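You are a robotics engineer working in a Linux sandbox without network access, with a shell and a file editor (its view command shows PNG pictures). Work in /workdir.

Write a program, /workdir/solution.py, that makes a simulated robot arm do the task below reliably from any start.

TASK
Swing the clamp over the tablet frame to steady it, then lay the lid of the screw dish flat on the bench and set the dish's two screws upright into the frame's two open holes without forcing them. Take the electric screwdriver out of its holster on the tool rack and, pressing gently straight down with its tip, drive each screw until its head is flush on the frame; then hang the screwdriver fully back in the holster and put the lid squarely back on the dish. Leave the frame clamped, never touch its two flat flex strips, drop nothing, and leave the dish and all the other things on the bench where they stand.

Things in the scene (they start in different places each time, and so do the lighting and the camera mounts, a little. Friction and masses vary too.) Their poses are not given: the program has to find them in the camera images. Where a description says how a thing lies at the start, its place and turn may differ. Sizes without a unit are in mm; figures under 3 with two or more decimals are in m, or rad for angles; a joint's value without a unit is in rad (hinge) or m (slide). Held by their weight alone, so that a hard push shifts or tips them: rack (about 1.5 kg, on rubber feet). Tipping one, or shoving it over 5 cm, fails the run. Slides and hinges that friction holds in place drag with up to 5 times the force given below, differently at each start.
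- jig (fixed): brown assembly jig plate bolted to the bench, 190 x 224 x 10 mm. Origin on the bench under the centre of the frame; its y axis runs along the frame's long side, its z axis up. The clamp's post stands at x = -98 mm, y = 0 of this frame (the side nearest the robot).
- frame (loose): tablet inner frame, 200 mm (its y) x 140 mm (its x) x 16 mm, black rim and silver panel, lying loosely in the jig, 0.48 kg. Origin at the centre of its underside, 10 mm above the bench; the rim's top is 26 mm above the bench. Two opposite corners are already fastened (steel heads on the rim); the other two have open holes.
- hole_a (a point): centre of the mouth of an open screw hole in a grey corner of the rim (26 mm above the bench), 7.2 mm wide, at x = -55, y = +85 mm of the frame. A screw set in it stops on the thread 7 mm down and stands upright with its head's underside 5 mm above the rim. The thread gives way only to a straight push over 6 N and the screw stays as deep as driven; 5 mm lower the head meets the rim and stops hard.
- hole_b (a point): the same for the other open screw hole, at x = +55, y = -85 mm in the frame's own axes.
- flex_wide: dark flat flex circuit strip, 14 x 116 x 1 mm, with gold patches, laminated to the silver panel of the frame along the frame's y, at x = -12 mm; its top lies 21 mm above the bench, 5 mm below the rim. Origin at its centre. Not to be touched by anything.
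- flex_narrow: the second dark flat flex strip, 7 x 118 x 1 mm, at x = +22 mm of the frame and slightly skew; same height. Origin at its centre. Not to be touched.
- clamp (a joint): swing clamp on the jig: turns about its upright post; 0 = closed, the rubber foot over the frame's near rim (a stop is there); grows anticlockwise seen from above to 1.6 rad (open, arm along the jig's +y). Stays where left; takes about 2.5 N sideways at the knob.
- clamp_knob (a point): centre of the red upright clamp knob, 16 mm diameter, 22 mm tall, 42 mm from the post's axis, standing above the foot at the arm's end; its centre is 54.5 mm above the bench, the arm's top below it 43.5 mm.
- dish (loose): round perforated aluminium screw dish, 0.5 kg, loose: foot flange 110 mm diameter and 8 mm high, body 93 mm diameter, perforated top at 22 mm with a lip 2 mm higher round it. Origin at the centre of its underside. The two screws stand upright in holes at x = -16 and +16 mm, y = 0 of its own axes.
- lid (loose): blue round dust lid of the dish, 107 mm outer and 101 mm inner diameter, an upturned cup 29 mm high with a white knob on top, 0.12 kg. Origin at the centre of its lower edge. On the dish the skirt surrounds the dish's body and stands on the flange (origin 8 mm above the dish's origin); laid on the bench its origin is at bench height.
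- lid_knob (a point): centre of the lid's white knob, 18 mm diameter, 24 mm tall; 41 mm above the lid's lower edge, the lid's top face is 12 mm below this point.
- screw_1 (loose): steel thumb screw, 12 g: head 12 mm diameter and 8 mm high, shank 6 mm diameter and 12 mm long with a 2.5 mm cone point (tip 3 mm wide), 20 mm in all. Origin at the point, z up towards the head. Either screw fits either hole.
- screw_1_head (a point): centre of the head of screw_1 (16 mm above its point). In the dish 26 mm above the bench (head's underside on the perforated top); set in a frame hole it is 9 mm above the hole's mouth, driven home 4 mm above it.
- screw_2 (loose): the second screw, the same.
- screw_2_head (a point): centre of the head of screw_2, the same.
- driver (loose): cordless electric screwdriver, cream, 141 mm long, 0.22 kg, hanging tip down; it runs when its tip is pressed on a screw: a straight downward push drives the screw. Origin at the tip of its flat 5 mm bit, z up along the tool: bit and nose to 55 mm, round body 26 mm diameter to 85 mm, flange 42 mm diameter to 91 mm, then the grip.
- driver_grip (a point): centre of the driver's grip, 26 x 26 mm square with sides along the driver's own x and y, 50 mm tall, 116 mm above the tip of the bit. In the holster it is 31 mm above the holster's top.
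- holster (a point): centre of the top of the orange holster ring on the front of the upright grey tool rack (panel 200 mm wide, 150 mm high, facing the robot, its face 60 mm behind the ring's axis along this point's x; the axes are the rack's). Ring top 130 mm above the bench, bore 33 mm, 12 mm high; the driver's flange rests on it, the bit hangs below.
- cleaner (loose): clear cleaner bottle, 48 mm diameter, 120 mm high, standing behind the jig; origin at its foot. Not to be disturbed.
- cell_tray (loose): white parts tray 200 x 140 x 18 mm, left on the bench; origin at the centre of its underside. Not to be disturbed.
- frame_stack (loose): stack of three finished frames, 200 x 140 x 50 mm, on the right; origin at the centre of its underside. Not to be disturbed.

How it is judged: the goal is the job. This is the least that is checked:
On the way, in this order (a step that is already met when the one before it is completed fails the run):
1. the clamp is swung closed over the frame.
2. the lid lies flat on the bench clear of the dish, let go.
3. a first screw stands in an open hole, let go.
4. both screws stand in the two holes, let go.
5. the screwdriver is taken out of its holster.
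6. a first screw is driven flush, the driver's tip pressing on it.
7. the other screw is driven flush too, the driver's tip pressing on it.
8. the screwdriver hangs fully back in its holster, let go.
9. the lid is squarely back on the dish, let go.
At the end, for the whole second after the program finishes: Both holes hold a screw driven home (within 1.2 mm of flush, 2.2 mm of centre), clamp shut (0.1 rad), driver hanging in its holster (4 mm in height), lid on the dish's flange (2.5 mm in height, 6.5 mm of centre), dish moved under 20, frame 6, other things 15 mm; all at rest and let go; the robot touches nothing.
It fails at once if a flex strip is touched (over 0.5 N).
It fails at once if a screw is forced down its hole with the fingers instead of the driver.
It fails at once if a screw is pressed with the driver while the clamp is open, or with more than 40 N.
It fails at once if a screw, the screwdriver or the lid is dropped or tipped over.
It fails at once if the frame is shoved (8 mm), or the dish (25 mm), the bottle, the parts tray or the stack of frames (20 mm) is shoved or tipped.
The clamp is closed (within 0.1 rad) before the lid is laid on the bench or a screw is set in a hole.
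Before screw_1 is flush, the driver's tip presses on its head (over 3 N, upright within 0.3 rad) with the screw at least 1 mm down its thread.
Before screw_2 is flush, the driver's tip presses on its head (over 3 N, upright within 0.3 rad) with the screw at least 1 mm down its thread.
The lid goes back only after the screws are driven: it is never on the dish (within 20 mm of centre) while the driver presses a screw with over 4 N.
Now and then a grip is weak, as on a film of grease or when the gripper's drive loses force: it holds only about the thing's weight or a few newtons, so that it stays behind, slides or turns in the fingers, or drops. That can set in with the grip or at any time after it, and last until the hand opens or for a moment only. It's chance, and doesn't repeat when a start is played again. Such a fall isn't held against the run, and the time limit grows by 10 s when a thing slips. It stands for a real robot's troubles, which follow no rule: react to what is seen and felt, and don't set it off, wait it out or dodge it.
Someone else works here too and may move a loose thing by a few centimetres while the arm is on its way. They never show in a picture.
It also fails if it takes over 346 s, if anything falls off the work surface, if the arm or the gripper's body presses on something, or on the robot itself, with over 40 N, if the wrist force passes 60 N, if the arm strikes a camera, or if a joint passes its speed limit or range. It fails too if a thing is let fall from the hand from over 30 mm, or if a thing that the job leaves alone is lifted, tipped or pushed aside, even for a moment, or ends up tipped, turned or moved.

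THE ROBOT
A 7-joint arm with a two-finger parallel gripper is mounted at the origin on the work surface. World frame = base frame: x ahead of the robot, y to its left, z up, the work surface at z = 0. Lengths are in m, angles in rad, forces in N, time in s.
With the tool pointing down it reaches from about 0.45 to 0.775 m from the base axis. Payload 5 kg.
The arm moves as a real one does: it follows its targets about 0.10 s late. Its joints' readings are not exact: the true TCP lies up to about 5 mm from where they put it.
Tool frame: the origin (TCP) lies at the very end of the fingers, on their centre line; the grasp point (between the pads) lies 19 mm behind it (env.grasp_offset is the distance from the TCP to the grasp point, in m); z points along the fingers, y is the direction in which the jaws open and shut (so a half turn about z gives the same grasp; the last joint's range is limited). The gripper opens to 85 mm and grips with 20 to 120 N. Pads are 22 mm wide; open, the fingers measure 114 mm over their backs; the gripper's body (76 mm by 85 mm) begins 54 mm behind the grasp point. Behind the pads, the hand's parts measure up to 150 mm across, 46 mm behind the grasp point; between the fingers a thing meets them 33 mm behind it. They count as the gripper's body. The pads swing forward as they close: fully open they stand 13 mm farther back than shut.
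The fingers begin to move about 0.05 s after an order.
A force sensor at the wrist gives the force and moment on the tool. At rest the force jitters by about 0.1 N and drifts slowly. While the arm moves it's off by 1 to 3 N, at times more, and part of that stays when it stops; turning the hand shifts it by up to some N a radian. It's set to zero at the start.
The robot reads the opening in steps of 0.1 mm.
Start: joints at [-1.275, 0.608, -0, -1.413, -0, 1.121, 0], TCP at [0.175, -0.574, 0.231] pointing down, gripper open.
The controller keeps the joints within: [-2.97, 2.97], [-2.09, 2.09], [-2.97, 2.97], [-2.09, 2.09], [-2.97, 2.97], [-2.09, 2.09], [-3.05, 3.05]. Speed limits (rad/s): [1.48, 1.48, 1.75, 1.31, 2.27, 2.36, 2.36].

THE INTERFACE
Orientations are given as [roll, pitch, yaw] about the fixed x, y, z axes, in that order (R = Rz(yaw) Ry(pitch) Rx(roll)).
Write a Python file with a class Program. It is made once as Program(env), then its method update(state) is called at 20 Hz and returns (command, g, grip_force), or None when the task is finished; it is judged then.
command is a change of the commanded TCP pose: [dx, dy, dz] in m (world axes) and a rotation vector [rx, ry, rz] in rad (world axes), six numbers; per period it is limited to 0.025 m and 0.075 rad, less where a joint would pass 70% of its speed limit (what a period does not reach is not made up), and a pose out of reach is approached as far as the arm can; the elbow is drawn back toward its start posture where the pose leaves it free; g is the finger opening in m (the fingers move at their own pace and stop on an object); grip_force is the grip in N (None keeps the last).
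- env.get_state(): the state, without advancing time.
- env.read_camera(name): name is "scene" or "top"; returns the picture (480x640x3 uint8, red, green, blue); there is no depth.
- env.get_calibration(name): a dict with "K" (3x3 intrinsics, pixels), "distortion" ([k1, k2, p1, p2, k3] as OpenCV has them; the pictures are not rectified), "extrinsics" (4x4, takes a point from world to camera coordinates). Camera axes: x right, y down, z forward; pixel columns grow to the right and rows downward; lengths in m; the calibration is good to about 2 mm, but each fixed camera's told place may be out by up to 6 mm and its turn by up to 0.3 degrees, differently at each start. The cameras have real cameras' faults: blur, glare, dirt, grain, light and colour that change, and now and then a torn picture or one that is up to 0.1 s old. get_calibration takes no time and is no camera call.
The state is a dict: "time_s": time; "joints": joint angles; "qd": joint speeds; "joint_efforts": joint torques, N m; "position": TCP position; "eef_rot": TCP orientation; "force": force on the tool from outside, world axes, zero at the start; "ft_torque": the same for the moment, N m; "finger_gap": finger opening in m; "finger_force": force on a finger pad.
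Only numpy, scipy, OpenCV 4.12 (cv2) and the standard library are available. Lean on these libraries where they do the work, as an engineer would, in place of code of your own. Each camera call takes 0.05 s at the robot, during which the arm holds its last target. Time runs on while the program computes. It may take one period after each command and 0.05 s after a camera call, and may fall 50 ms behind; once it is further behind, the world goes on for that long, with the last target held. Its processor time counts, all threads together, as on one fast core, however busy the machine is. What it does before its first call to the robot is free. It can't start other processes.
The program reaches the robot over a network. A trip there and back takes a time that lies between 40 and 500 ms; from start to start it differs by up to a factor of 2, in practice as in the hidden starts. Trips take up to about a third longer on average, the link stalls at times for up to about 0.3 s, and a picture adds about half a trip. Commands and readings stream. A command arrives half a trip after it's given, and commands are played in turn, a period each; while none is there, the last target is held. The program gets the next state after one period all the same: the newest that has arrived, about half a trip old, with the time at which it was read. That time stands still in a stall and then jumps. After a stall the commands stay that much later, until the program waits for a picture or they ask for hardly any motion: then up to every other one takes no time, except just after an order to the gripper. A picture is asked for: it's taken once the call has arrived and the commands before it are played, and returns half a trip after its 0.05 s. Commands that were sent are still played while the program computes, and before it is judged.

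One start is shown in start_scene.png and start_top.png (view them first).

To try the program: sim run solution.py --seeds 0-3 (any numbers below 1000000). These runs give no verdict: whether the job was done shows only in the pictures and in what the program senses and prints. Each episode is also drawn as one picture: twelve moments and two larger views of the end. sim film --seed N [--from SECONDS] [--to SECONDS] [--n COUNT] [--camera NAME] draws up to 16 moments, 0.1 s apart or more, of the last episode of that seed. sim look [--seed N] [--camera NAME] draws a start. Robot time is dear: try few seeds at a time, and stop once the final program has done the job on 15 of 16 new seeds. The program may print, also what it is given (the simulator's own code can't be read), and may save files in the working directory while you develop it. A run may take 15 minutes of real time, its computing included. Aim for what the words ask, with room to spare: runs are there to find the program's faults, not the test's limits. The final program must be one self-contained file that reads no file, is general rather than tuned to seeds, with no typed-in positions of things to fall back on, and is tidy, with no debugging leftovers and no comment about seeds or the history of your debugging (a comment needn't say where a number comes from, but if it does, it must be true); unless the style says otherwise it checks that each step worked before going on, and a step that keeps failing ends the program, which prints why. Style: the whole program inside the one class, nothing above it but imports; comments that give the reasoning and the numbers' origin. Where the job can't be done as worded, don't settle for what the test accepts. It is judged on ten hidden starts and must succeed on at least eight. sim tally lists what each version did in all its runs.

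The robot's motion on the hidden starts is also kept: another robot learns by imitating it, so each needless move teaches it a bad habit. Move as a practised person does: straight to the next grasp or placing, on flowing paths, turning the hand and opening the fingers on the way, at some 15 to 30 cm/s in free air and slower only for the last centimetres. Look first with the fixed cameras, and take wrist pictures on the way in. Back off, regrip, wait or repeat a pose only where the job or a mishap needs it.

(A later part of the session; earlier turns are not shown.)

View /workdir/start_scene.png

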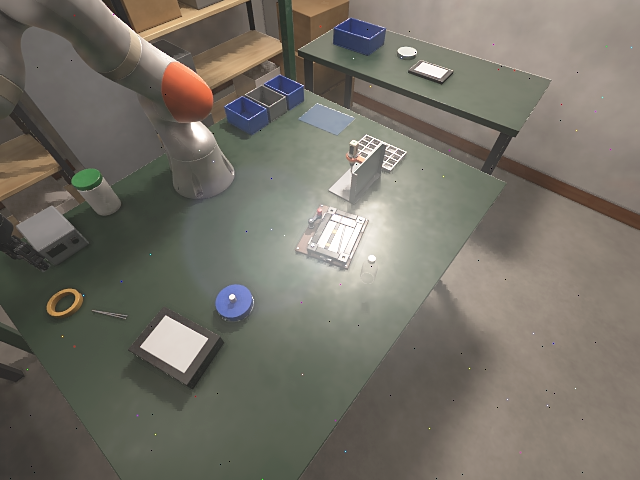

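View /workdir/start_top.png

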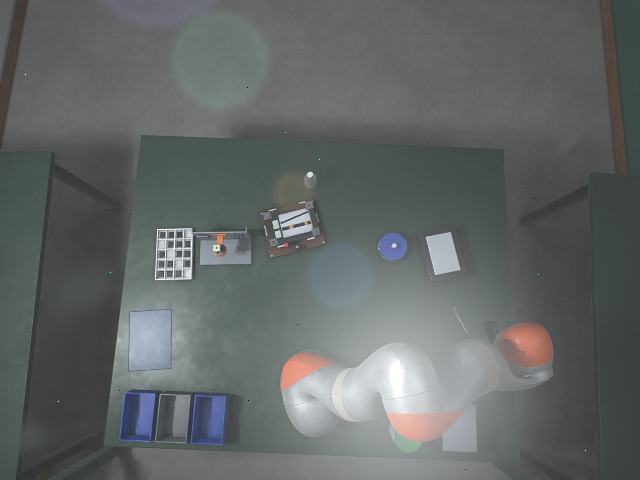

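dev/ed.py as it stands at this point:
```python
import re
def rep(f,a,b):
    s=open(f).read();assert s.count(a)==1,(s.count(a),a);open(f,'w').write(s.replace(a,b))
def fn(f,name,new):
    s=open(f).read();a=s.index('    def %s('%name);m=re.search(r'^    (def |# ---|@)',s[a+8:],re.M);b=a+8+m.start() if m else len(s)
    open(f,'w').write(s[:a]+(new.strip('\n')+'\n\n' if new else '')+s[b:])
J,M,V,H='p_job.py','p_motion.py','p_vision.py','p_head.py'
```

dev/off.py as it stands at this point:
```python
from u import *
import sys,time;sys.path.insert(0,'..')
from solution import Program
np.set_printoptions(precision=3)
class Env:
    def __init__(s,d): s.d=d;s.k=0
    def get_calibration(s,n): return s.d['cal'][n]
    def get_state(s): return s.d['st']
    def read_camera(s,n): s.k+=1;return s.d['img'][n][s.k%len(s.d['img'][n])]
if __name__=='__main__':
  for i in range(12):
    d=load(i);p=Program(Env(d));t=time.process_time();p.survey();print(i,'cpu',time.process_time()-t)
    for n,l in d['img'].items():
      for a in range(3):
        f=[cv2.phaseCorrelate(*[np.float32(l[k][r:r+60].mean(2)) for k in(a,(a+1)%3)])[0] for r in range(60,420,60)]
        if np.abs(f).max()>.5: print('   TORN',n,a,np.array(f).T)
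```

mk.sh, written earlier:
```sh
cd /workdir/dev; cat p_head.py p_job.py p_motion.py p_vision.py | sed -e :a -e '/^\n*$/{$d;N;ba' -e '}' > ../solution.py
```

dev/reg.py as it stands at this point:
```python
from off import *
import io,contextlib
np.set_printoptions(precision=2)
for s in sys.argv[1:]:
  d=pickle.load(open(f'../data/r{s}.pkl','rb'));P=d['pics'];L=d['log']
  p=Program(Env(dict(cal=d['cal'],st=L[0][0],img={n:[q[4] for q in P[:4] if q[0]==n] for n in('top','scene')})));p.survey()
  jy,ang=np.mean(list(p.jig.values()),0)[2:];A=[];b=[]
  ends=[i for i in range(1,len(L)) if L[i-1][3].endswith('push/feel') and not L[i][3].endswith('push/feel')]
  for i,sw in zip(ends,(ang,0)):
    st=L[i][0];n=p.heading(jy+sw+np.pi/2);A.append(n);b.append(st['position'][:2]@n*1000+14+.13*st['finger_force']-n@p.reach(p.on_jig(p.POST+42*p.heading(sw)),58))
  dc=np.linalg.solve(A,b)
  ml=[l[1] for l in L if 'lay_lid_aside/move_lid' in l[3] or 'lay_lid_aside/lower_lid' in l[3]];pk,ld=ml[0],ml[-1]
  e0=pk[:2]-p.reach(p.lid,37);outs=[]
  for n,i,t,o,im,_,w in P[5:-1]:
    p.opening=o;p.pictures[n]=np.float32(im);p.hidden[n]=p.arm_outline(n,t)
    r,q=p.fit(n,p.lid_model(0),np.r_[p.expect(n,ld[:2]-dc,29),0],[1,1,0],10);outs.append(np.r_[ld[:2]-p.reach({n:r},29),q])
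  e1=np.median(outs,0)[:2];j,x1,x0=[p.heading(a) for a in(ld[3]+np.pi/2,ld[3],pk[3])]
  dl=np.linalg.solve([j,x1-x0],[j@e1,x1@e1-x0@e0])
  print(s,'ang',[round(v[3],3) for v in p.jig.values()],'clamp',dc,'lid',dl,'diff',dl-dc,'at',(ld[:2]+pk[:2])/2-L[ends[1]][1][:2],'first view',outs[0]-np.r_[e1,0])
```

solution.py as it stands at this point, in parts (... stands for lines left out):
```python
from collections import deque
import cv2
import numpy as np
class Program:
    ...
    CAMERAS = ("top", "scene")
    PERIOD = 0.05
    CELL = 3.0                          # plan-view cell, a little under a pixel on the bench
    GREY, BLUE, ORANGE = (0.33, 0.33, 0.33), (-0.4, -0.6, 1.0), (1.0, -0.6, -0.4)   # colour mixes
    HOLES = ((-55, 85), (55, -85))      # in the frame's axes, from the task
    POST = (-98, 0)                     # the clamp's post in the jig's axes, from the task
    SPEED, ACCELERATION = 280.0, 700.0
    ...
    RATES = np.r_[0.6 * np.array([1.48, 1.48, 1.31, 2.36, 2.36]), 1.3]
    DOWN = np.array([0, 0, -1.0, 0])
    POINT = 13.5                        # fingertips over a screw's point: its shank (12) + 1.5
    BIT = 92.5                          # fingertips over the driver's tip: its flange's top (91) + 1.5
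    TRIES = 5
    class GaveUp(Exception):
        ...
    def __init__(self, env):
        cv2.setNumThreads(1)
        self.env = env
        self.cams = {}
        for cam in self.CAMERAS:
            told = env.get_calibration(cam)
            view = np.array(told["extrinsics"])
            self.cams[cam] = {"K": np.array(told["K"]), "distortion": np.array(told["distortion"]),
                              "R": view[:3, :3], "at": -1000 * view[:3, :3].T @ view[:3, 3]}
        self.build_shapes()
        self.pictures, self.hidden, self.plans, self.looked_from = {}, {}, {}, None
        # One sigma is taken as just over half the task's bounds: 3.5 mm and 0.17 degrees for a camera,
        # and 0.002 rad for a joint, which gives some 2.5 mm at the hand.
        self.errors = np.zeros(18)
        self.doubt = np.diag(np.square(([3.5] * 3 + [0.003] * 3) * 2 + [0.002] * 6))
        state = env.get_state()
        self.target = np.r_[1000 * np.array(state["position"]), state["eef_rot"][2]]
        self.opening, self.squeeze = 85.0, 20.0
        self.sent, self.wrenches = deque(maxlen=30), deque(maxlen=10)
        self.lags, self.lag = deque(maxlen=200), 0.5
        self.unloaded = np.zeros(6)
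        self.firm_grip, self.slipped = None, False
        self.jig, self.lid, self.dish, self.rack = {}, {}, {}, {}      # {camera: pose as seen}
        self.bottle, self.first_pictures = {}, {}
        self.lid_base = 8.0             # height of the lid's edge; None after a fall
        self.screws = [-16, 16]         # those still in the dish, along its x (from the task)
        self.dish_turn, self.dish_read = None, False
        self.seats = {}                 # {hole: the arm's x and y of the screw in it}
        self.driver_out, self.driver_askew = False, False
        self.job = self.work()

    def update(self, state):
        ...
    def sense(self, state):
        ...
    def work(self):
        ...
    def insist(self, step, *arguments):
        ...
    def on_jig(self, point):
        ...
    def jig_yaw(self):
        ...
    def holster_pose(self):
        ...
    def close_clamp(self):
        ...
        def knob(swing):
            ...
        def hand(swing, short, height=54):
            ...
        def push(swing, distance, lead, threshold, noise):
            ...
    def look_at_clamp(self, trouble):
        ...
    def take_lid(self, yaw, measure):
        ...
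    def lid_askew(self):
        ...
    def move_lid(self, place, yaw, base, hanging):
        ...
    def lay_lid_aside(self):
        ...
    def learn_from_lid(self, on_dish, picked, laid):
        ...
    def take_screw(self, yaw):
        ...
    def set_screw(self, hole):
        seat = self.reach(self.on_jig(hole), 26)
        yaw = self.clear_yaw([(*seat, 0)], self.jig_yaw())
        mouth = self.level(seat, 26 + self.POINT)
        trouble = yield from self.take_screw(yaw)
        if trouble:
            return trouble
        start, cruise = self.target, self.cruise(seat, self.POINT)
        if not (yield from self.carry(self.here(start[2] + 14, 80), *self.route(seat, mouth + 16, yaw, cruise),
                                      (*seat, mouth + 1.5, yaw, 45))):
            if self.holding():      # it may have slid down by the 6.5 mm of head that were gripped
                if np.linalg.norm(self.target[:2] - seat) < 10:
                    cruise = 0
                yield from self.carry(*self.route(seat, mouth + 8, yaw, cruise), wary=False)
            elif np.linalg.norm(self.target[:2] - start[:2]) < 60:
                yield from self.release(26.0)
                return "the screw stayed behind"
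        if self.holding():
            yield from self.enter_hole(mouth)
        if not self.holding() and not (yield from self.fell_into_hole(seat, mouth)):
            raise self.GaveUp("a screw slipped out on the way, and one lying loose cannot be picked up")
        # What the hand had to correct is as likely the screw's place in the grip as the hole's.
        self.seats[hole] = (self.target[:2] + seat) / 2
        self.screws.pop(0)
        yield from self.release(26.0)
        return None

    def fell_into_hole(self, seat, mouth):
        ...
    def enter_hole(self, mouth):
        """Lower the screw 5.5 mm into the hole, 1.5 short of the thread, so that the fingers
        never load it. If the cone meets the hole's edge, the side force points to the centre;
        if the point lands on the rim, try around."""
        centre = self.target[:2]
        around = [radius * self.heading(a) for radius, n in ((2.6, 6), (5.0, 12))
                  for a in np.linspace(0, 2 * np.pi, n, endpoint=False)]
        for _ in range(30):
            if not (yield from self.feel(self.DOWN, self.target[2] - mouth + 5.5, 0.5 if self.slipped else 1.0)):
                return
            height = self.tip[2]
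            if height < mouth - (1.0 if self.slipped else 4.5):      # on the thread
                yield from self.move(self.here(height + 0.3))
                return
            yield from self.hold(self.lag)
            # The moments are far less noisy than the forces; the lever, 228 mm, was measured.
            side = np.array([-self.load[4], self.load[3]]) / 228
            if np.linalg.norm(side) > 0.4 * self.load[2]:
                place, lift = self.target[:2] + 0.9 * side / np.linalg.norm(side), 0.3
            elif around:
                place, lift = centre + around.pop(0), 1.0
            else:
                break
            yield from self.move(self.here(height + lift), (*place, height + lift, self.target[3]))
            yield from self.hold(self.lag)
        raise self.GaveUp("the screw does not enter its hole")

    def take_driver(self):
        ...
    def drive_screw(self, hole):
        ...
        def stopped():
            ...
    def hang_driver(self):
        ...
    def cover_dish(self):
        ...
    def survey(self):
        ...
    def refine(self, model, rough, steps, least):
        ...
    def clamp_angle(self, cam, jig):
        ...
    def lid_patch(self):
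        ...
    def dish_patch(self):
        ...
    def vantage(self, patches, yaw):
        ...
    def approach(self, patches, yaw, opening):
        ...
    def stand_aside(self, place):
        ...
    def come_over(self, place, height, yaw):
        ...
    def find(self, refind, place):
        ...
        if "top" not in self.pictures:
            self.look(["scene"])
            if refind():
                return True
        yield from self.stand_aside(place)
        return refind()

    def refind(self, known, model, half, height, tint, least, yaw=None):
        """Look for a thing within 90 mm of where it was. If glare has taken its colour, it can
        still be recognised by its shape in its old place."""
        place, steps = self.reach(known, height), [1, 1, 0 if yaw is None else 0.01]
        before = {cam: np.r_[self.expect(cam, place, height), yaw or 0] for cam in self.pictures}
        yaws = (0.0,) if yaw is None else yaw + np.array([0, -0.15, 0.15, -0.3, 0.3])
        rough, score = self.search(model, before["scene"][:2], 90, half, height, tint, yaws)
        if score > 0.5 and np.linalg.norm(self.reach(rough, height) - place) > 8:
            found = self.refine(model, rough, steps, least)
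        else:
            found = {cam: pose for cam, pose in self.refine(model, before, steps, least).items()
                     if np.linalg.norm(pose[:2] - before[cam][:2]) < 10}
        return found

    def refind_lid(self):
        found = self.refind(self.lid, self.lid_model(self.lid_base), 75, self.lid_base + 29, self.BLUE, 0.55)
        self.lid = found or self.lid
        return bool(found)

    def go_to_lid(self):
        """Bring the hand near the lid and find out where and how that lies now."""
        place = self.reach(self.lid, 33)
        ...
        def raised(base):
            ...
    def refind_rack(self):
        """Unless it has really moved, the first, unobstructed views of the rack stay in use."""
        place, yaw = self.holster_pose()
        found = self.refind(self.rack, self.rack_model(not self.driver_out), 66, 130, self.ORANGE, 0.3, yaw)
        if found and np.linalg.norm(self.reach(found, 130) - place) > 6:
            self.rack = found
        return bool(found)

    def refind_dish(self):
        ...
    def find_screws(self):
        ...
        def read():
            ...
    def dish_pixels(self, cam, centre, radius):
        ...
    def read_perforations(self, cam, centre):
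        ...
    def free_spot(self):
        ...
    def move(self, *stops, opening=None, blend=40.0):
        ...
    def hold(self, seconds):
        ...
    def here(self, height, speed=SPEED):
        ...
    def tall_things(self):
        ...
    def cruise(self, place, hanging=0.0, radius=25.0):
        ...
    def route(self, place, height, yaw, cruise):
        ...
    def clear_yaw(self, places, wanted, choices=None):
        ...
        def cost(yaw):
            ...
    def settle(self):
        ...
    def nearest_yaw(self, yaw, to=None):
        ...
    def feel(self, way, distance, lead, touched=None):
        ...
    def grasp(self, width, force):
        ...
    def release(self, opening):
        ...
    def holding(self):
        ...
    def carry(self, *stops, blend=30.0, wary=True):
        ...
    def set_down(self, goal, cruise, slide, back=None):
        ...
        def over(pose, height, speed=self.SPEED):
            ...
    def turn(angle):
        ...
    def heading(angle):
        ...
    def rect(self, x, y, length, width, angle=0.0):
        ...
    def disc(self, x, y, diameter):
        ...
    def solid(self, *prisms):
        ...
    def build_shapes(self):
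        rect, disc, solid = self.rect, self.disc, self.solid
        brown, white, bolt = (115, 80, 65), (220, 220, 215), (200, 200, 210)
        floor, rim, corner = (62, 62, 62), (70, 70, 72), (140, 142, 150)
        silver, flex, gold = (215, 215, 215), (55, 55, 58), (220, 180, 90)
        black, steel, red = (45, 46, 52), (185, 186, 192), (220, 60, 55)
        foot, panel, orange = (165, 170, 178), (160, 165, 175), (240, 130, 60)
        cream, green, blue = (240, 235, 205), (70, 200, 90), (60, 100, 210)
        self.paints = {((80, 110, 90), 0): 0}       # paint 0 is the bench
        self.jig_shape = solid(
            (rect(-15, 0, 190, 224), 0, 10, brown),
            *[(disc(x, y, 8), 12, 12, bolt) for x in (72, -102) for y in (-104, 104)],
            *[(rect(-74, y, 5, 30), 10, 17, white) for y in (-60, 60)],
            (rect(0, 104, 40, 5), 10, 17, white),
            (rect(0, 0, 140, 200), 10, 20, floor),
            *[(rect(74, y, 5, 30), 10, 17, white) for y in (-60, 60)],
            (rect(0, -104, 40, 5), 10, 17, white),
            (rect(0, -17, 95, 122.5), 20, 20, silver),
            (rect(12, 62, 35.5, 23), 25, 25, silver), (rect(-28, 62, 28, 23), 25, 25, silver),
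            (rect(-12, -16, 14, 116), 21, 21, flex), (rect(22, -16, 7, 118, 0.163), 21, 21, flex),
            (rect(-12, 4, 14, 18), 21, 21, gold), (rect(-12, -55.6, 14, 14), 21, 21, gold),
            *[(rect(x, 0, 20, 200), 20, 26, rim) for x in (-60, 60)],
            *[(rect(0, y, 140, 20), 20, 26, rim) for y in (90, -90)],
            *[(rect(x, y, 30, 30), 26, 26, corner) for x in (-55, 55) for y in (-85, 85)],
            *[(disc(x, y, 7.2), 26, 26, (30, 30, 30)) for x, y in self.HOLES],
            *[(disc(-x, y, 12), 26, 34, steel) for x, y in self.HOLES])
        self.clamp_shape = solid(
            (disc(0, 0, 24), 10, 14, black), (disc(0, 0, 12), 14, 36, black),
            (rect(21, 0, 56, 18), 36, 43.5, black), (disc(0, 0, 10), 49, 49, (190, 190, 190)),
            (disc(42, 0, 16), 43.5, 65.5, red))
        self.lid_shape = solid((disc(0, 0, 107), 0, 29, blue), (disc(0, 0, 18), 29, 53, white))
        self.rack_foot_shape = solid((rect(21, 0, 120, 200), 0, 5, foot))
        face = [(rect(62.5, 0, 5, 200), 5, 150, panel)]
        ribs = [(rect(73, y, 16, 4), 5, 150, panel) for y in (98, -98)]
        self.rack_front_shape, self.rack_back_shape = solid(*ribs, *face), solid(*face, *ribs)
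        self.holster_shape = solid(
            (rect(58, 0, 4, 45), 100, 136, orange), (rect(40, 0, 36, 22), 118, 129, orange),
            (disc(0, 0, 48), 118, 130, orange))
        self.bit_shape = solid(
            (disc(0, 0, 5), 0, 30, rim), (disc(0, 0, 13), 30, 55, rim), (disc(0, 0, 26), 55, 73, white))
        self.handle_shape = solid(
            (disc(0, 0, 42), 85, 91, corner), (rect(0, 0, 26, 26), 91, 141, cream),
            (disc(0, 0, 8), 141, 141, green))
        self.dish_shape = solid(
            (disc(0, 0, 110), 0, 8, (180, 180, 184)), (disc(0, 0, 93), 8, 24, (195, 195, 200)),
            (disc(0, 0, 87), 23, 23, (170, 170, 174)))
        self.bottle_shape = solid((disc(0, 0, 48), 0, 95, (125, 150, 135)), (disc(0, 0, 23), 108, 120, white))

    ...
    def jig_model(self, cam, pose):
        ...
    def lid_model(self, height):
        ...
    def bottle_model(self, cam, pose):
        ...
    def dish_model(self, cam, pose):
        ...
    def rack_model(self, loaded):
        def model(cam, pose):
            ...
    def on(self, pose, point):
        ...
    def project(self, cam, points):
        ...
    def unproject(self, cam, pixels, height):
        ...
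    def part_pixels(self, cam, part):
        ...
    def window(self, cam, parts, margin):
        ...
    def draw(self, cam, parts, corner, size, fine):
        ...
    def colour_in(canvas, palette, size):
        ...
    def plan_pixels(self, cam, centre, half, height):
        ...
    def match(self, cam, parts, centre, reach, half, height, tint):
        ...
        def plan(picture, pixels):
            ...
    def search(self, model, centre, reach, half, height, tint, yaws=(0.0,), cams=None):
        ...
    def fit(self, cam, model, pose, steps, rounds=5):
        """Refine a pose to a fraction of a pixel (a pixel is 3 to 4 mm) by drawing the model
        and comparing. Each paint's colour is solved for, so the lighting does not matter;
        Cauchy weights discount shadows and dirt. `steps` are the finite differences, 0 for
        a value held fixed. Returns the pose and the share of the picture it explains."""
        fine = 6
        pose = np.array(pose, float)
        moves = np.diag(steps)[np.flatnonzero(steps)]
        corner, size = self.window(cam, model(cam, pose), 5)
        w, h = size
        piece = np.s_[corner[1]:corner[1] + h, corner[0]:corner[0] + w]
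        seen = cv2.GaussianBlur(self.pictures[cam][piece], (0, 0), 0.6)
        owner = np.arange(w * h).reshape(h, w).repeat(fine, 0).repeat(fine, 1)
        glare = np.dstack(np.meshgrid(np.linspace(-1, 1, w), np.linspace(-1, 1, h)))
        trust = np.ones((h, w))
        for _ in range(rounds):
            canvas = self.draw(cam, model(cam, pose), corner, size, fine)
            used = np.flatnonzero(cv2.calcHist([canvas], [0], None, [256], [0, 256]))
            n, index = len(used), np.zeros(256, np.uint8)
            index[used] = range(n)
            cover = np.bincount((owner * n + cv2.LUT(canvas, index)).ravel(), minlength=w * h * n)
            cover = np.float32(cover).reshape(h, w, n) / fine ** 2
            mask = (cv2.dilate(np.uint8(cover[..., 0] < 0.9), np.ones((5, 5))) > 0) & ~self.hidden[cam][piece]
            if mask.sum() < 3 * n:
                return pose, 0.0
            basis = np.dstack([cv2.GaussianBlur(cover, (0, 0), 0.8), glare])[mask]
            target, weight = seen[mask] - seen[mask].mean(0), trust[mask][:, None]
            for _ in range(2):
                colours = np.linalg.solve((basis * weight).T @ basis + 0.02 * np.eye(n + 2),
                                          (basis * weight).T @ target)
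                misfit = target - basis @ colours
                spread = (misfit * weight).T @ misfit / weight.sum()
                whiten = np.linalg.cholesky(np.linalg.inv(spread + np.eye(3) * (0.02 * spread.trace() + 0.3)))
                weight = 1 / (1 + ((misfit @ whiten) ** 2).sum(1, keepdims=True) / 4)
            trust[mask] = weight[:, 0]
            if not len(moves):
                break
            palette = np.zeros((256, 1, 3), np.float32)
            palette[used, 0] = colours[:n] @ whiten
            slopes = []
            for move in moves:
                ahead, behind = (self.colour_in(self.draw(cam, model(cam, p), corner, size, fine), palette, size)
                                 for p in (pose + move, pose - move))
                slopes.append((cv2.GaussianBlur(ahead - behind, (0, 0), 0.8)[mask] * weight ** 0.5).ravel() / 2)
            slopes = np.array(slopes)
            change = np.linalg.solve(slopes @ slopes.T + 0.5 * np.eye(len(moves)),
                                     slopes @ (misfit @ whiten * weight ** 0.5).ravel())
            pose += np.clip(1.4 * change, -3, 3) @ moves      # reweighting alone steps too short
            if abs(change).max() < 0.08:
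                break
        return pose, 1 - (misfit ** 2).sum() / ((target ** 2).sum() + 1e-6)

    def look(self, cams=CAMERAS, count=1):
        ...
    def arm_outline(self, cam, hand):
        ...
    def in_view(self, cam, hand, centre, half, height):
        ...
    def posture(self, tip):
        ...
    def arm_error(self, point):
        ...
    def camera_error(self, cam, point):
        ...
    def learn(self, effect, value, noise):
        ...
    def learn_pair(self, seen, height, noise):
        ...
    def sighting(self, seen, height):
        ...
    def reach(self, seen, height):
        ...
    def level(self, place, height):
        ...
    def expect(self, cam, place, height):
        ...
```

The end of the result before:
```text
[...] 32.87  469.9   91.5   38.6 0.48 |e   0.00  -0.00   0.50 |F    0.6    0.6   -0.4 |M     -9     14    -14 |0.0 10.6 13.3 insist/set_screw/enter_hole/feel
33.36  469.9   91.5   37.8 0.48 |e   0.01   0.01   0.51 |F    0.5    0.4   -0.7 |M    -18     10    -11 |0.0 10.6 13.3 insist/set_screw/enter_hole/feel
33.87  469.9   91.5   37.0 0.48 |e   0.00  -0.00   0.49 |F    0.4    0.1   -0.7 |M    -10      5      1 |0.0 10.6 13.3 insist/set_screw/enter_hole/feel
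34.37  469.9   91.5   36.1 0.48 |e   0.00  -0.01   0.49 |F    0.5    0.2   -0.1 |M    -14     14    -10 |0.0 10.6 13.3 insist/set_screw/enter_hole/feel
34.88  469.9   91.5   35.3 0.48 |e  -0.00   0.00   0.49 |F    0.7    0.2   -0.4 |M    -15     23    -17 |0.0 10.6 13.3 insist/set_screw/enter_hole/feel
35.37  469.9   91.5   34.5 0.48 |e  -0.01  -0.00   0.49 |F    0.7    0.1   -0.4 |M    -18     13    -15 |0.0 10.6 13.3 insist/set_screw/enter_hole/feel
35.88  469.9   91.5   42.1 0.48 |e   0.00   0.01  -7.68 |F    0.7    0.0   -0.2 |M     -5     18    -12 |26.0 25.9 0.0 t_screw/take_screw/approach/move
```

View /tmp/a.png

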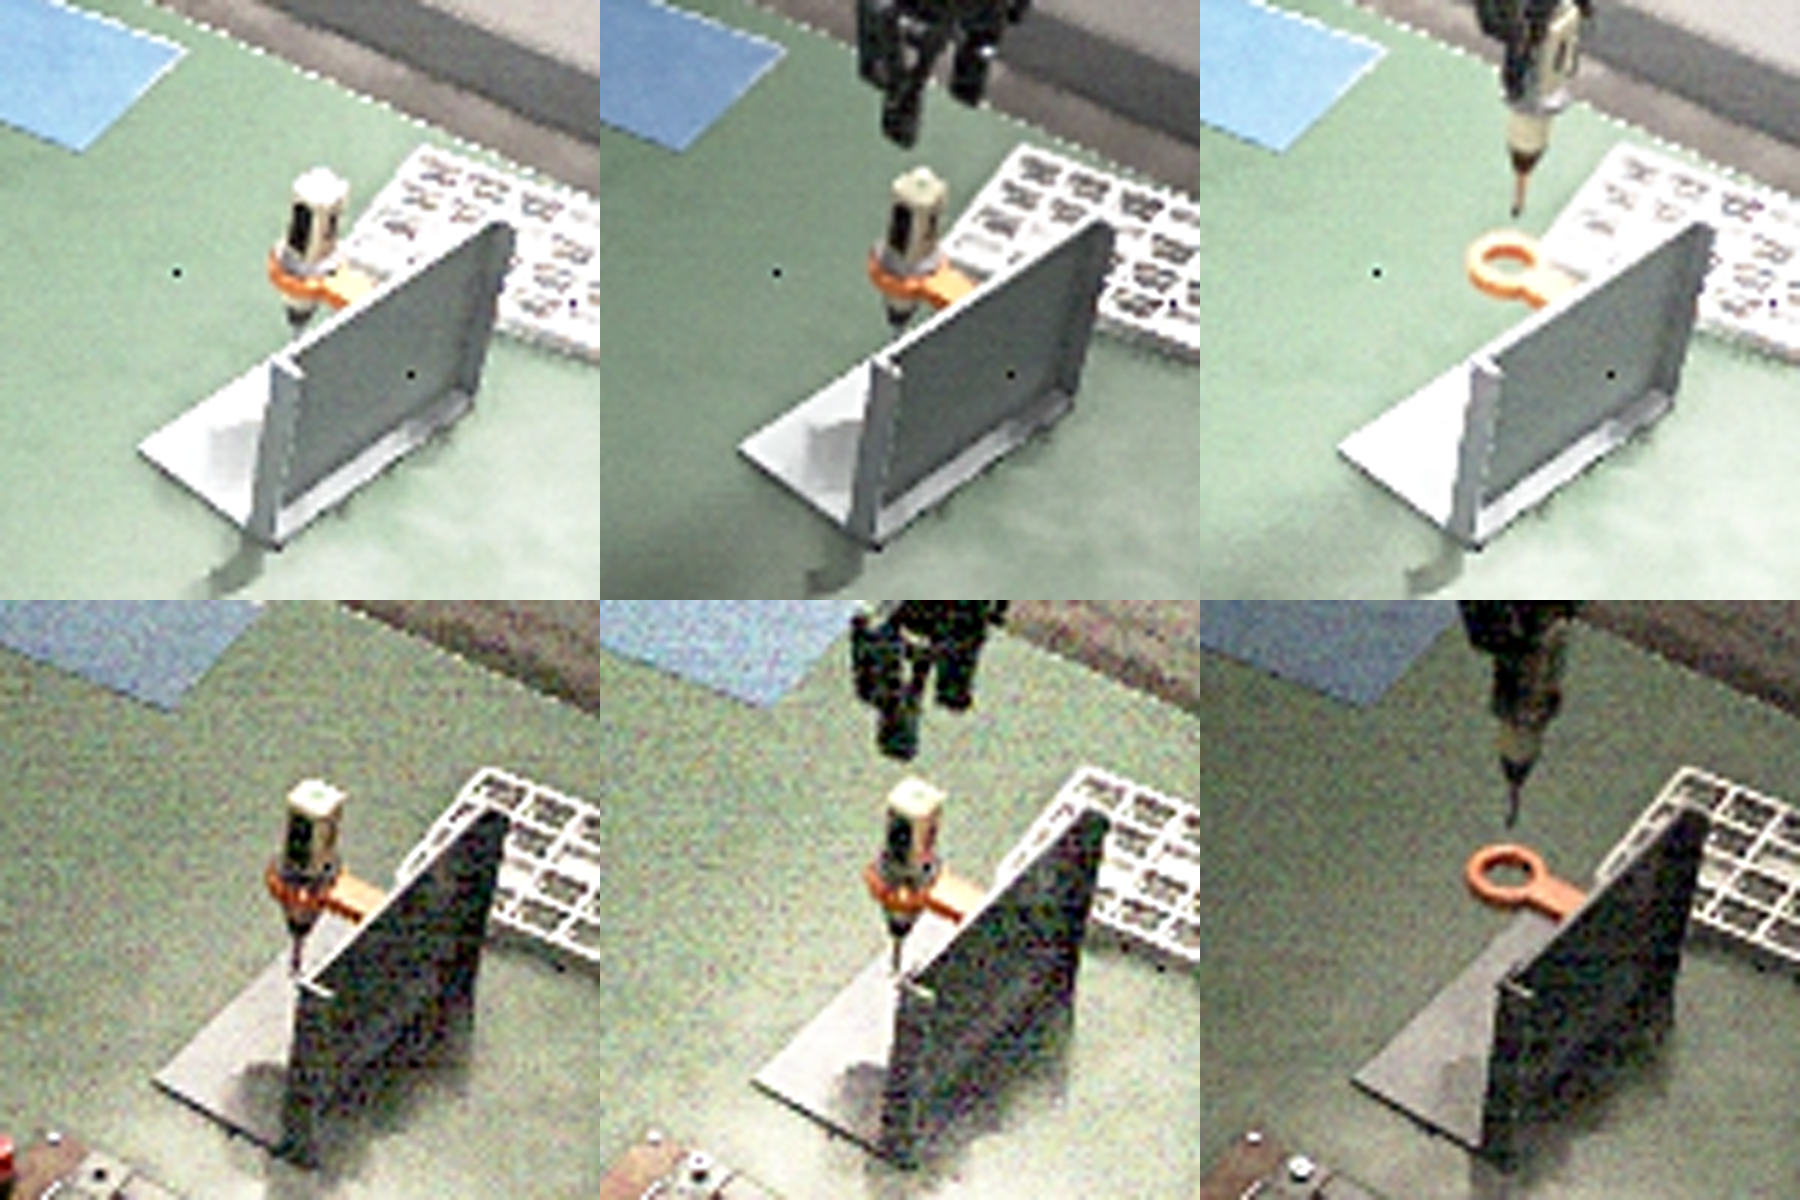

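```bash
cd /workdir/dev; python3 - <<'E'
from ed import *
rep(V,"(disc(0, 0, 48), 118, 130, orange))","(disc(0, 0, 48), 118, 130, orange), (disc(0, 0, 28), 125, 125, (100, 115, 100)))")
fn(J,'refind','''
    def refind(self, known, model, half, height, tint, least, yaw=None):
        """Fit a thing in its old place, and search 90 mm around that. It has been moved only if
        the new place explains the pictures clearly better: glare can mislead the search."""
        place, steps = self.reach(known, height), [1, 1, 0 if yaw is None else 0.01]
        before = {cam: np.r_[self.expect(cam, place, height), yaw or 0] for cam in self.pictures}
        fits = {cam: self.fit(cam, model, pose, steps) for cam, pose in before.items()}
        yaws = (0.0,) if yaw is None else yaw + np.linspace(-0.3, 0.3, 7)
        rough, score = self.search(model, before["scene"][:2], 90, half, height, tint, yaws)
        if score > 0.4 and np.linalg.norm(self.reach(rough, height) - place) > 6:
            others = {cam: self.fit(cam, model, pose, steps, rounds=15) for cam, pose in rough.items()}
            if np.mean([others[cam][1] - fits[cam][1] for cam in fits]) > 0.03:
                fits = others
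        found = {cam: pose for cam, (pose, explained) in fits.items() if explained > least}
        print('  refind', height, round(score, 2), {c: np.r_[p[:2] - before[c][:2], q] for c, (p, q) in fits.items()})
        return found
''')
rep(J,"self.reach(found, 130) - place) > 6:","self.reach(found, 130) - place) > 8:")
rep(J,"0.5 if self.slipped else 1.0","1.3 if self.weak else 0.7 if self.slipped else 1.0")
rep(J,"self.route(seat, mouth + 8, yaw, cruise)","self.route(seat, mouth + 7, yaw, cruise)")
E
sh mk.sh; export OPENBLAS_NUM_THREADS=1; python3 reg.py 2 3 4 12 13 14 15 16 2>&1 | cut -c1-190 | tail -5;python3 reg.py 12 13 14 15 16 | cut -c1-190; cat > rf.py <<'E'
from off import *
np.set_printoptions(precision=1)
rng=np.random.default_rng(0)
for s in sys.argv[1:]:
  d=pickle.load(open(f'../data/r{s}.pkl','rb'));P=d['pics'];L=d['log']
  p=Program(Env(dict(cal=d['cal'],st=L[0][0],img={n:[q[4] for q in P[:4] if q[0]==n] for n in('top','scene')})));p.survey();R,Ld=p.rack,p.lid;o=[]
  for k,(n,i,t,op,im,_,w) in enumerate(P):
    if n=='top' or not('driver' in w or k in(4,6)):continue
    p.opening=op;p.plans={};p.pictures={n:np.float32(im)};p.hidden[n]=p.arm_outline(n,t);e=[]
    for r in(0,15,25,35,50):
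      v=r*p.heading(rng.uniform(0,7))
      if 'driver' in w:
        p.driver_out='hang' in w;a=rng.uniform(-.15,.15)*(r>0);p.rack={c:q+np.r_[v,a] for c,q in R.items()};ok=p.refind_rack();e.append(np.linalg.norm(p.reach(p.rack,130)-p.reach(R,130)) if ok else -1)
      elif k==4: p.lid={c:q+np.r_[v,0] for c,q in Ld.items()};ok=p.refind_lid();e.append(np.linalg.norm(p.reach(p.lid,37)-p.reach(Ld,37)) if ok else -1)
      else: p.dish={c:q+np.r_[v,0] for c,q in Ld.items()};ok=p.refind_dish();e.append(np.linalg.norm(p.reach(p.dish,22)-p.reach(Ld,37)) if ok else -1)
    o.append(('R' if 'driver' in w else 'LxD'[k-4])+str(np.array(e)))
  print(s,*o)
E
python3 rf.py 0 1 5 6 7 8 9 10 11 12 13 14 15 16 4
```

```text
undefined set() unused {'update', '__init__'}
Traceback (most recent call last):
  File "/workdir/dev/reg.py", line 17, in <module>
    e1=np.median(outs,0)[:2];j,x1,x0=[p.heading(a) for a in(ld[3]+np.pi/2,ld[3],pk[3])]
       ~~~~~~~~~~~~~~~~~^^^^
IndexError: invalid index to scalar variable.
12 ang [np.float64(1.444), np.float64(1.403)] clamp [-7.29  2.43] lid [-4.03  0.87] diff [ 3.26 -1.56] at [ -68.24 -282.86] first view [-0.01 -0.07  0.94]
13 ang [np.float64(1.509), np.float64(1.446)] clamp [-3.14  3.18] lid [-1.11  4.23] diff [2.03 1.05] at [  46.73 -249.09] first view [-0.17  0.11  0.95]
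14 ang [np.float64(1.288), np.float64(1.283)] clamp [ 0.3  -0.48] lid [1.64 0.46] diff [1.34 0.93] at [  48.27 -322.4 ] first view [0.   0.   0.96]
15 ang [np.float64(1.507), np.float64(1.469)] clamp [-2.17  2.66] lid [-0.36  4.21] diff [1.81 1.55] at [  86.6  -254.95] first view [0.08 0.15 0.97]
16 ang [np.float64(1.392), np.float64(1.391)] clamp [-4.07  2.49] lid [-2.33  3.  ] diff [1.74 0.52] at [ -14.21 -244.43] first view [-10.     0.32   0.53]
0 L[0.3 0.3 0.3 0.4 0.3] D[0.4 0.4 0.4 0.4 0.4] R[ 0.  15.  24.9  0.2  2.7]
1 L[0.1 1.3 0.2 0.2 0.2] D[0.2 0.2 0.2 0.2 0.2] R[0.  0.3 0.3 0.7 0.4] R[ 0.   0.8  0.7 35.   0.8]
5 L[0.  0.1 0.1 0.  0.1] D[0.3 0.3 0.3 0.3 0.3] R[ 0.   7.5 14.5  0.6  5.1] R[0.  4.9 0.6 0.7 0.6]
6 L[0.1 0.1 0.1 0.1 0.1] D[0.2 0.2 0.2 0.2 0.2] R[0.  0.4 0.2 0.4 0.1] R[0.  1.7 1.7 1.6 1.8]
7 L[0.1 0.  0.  0.1 0. ] D[ 0.5  0.5  0.5 25.1  0.5] R[0.  2.  2.2 2.6 2.5] R[0.  1.6 1.5 1.2 1.4]
8 L[0.3 0.2 0.4 0.2 0.2] D[0.6 0.6 0.6 0.7 0.6] R[ 0.  15.   0.4  0.6  0.5] R[0.  0.4 0.4 0.4 0.4] R[0.  2.5 0.3 0.4 0.4]
9 L[0.1 0.  0.1 0.1 0. ] D[0.  0.2 0.3 0.3 0.3] R[0.  0.4 0.1 0.5 0.2] R[0.  0.1 0.1 0.1 0.1]
10 L[0.1 0.2 0.2 0.1 0.3] D[0.1 0.1 0.1 0.1 0.1] R[0.  0.5 0.6 0.4 0.5] R[0.  0.5 0.5 0.5 0.5]
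11 L[0.1 0.3 0.3 0.2 0.2] D[0.4 0.4 0.4 0.4 0.4]
12 L[0.3 0.4 0.5 0.5 0.4] D[0.3 0.3 0.3 0.3 0.3] R[0.  0.7 1.2 0.7 0.6] R[0.  0.7 0.7 0.6 0.6]
13 L[0.2 0.2 0.3 0.2 0.3] D[0.2 0.2 0.2 0.2 0.2] R[0.  0.  0.1 0.1 0.1] R[0.  0.8 0.8 0.8 1. ]
14 L[0.  0.  0.1 0.1 0.1] D[0.1 0.1 0.1 0.1 0.1] R[ 0.   2.2 14.   2.1  2. ] R[0.  2.5 1.1 1.1 1. ]
15 L[0.2 0.2 0.2 0.3 0.2] D[0.4 0.4 0.4 0.4 0.4] R[0.  1.8 1.8 1.6 1.5] R[0.  1.1 1.5 2.1 1.8]
16 L[0.3 0.3 0.3 0.2 0.4] D[0.8 0.8 0.8 0.8 0.8] R[ 0. 15. 25.  1. 50.] R[ 0.   6.5 25.   1.8  1.8]
4 L[0.5 0.5 0.6 0.6 0.6]
```

```bash
cd /workdir/dev; python3 - <<'E'
from ed import *
rep(V,"                return pose, 0.0\n","                return pose, 0.0, 0.0\n")
rep(V,'''        return pose, 1 - (misfit ** 2).sum() / ((target ** 2).sum() + 1e-6)
''','''
        def edges(values):
            picture = np.full((h, w, 3), np.nan)
            picture[mask] = values
            return sum(np.nansum(slope ** 2) for slope in np.gradient(picture, axis=(0, 1))) + 1e-6

        return pose, 1 - (misfit ** 2).sum() / ((target ** 2).sum() + 1e-6), 1 - edges(misfit) / edges(target)
''')
rep(V,"Returns the pose and the share of the picture it explains.","Returns the pose and the shares of the picture and of its edges\n        that it explains.")
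rep(J,"others[cam][1] - fits[cam][1] for cam in fits]) > 0.03","others[cam][2] - fits[cam][2] for cam in fits]) > 0.02")
rep(J,"explains the pictures clearly better","explains the pictures' edges better")
s=open(J).read().replace("(pose, explained) in fits","(pose, explained, _) in fits").replace("(p, q) in fits","(p, *q) in fits");open(J,'w').write(s)
rep(H,"+ [0.002] * 6","+ [0.006] + [0.0025] * 5")
rep(H,"# and 0.002 rad for a joint, which gives some 2.5 mm at the hand.","# and 0.0025 rad for a joint (3 mm at the hand in all). Touching what the cameras saw has\n        # shown more at the base joint, which gets 0.006.")
E
sh mk.sh; export OPENBLAS_NUM_THREADS=1; python3 rf.py 0 1 5 6 7 8 9 10 11 12 13 14 15 16 4
```

```text
undefined set() unused {'__init__', 'update'}
0 L[0.3 0.3 0.3 0.4 0.3] D[0.4 0.4 0.4 0.4 0.4] R[ 0.  15.  24.9  0.2  2.7]
1 L[0.1 0.1 0.2 0.2 0.2] D[0.2 0.2 0.2 0.2 0.2] R[0.  0.3 0.3 0.7 0.4] R[0.  0.8 0.7 0.9 0.8]
5 L[0.  0.1 0.1 0.  0.1] D[0.3 0.3 0.3 0.3 0.3] R[0.  7.5 1.  0.6 5.1] R[0.  0.6 0.6 0.7 0.6]
6 L[0.1 0.1 0.1 0.1 0.1] D[0.2 0.2 0.2 0.2 0.2] R[0.  0.4 0.2 0.4 0.1] R[0.  1.7 1.7 1.6 1.8]
7 L[0.1 0.  0.  0.1 0. ] D[0.5 0.5 0.5 0.5 0.5] R[0.  2.  2.2 2.6 2.5] R[0.  1.6 1.5 1.2 1.4]
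8 L[0.3 0.2 0.4 0.2 0.2] D[0.6 0.6 0.6 0.7 0.6] R[0.  0.7 0.4 0.6 0.5] R[0.  0.4 0.4 0.4 0.4] R[0.  0.4 0.3 0.4 0.4]
9 L[0.1 0.  0.1 0.1 0. ] D[0.  0.2 0.3 0.3 0.3] R[0.  0.4 0.1 0.5 0.2] R[0.  0.1 0.1 0.1 0.1]
10 L[0.1 0.2 0.2 0.1 0.3] D[0.1 0.1 0.1 0.1 0.1] R[0.  0.5 0.6 0.4 0.5] R[0.  0.5 0.5 0.5 0.5]
11 L[0.1 0.3 0.3 0.2 0.2] D[0.4 0.4 0.4 0.4 0.4]
12 L[0.3 0.4 0.5 0.5 0.4] D[0.3 0.3 0.3 0.3 0.3] R[0.  0.7 1.2 0.7 0.6] R[0.  0.7 0.7 0.6 0.6]
13 L[0.2 0.2 0.3 0.2 0.3] D[0.2 0.2 0.2 0.2 0.2] R[0.  0.  0.1 0.1 0.1] R[0.  0.8 0.8 0.8 1. ]
14 L[0.  0.  0.1 0.1 0.1] D[0.1 0.1 0.1 0.1 0.1] R[0.  2.2 1.7 2.1 2. ] R[0.  1.  1.1 1.1 1. ]
15 L[0.2 0.2 0.2 0.3 0.2] D[0.4 0.4 0.4 0.4 0.4] R[0.  1.8 1.8 1.6 1.5] R[0.  1.1 1.5 2.1 1.8]
16 L[0.3 0.3 0.3 0.2 0.4] D[0.8 0.8 0.8 0.8 0.8] R[0.  1.2 1.1 1.  1.2] R[0.  1.9 1.9 1.8 1.8]
4 L[0.5 0.5 0.6 0.6 0.6]
```

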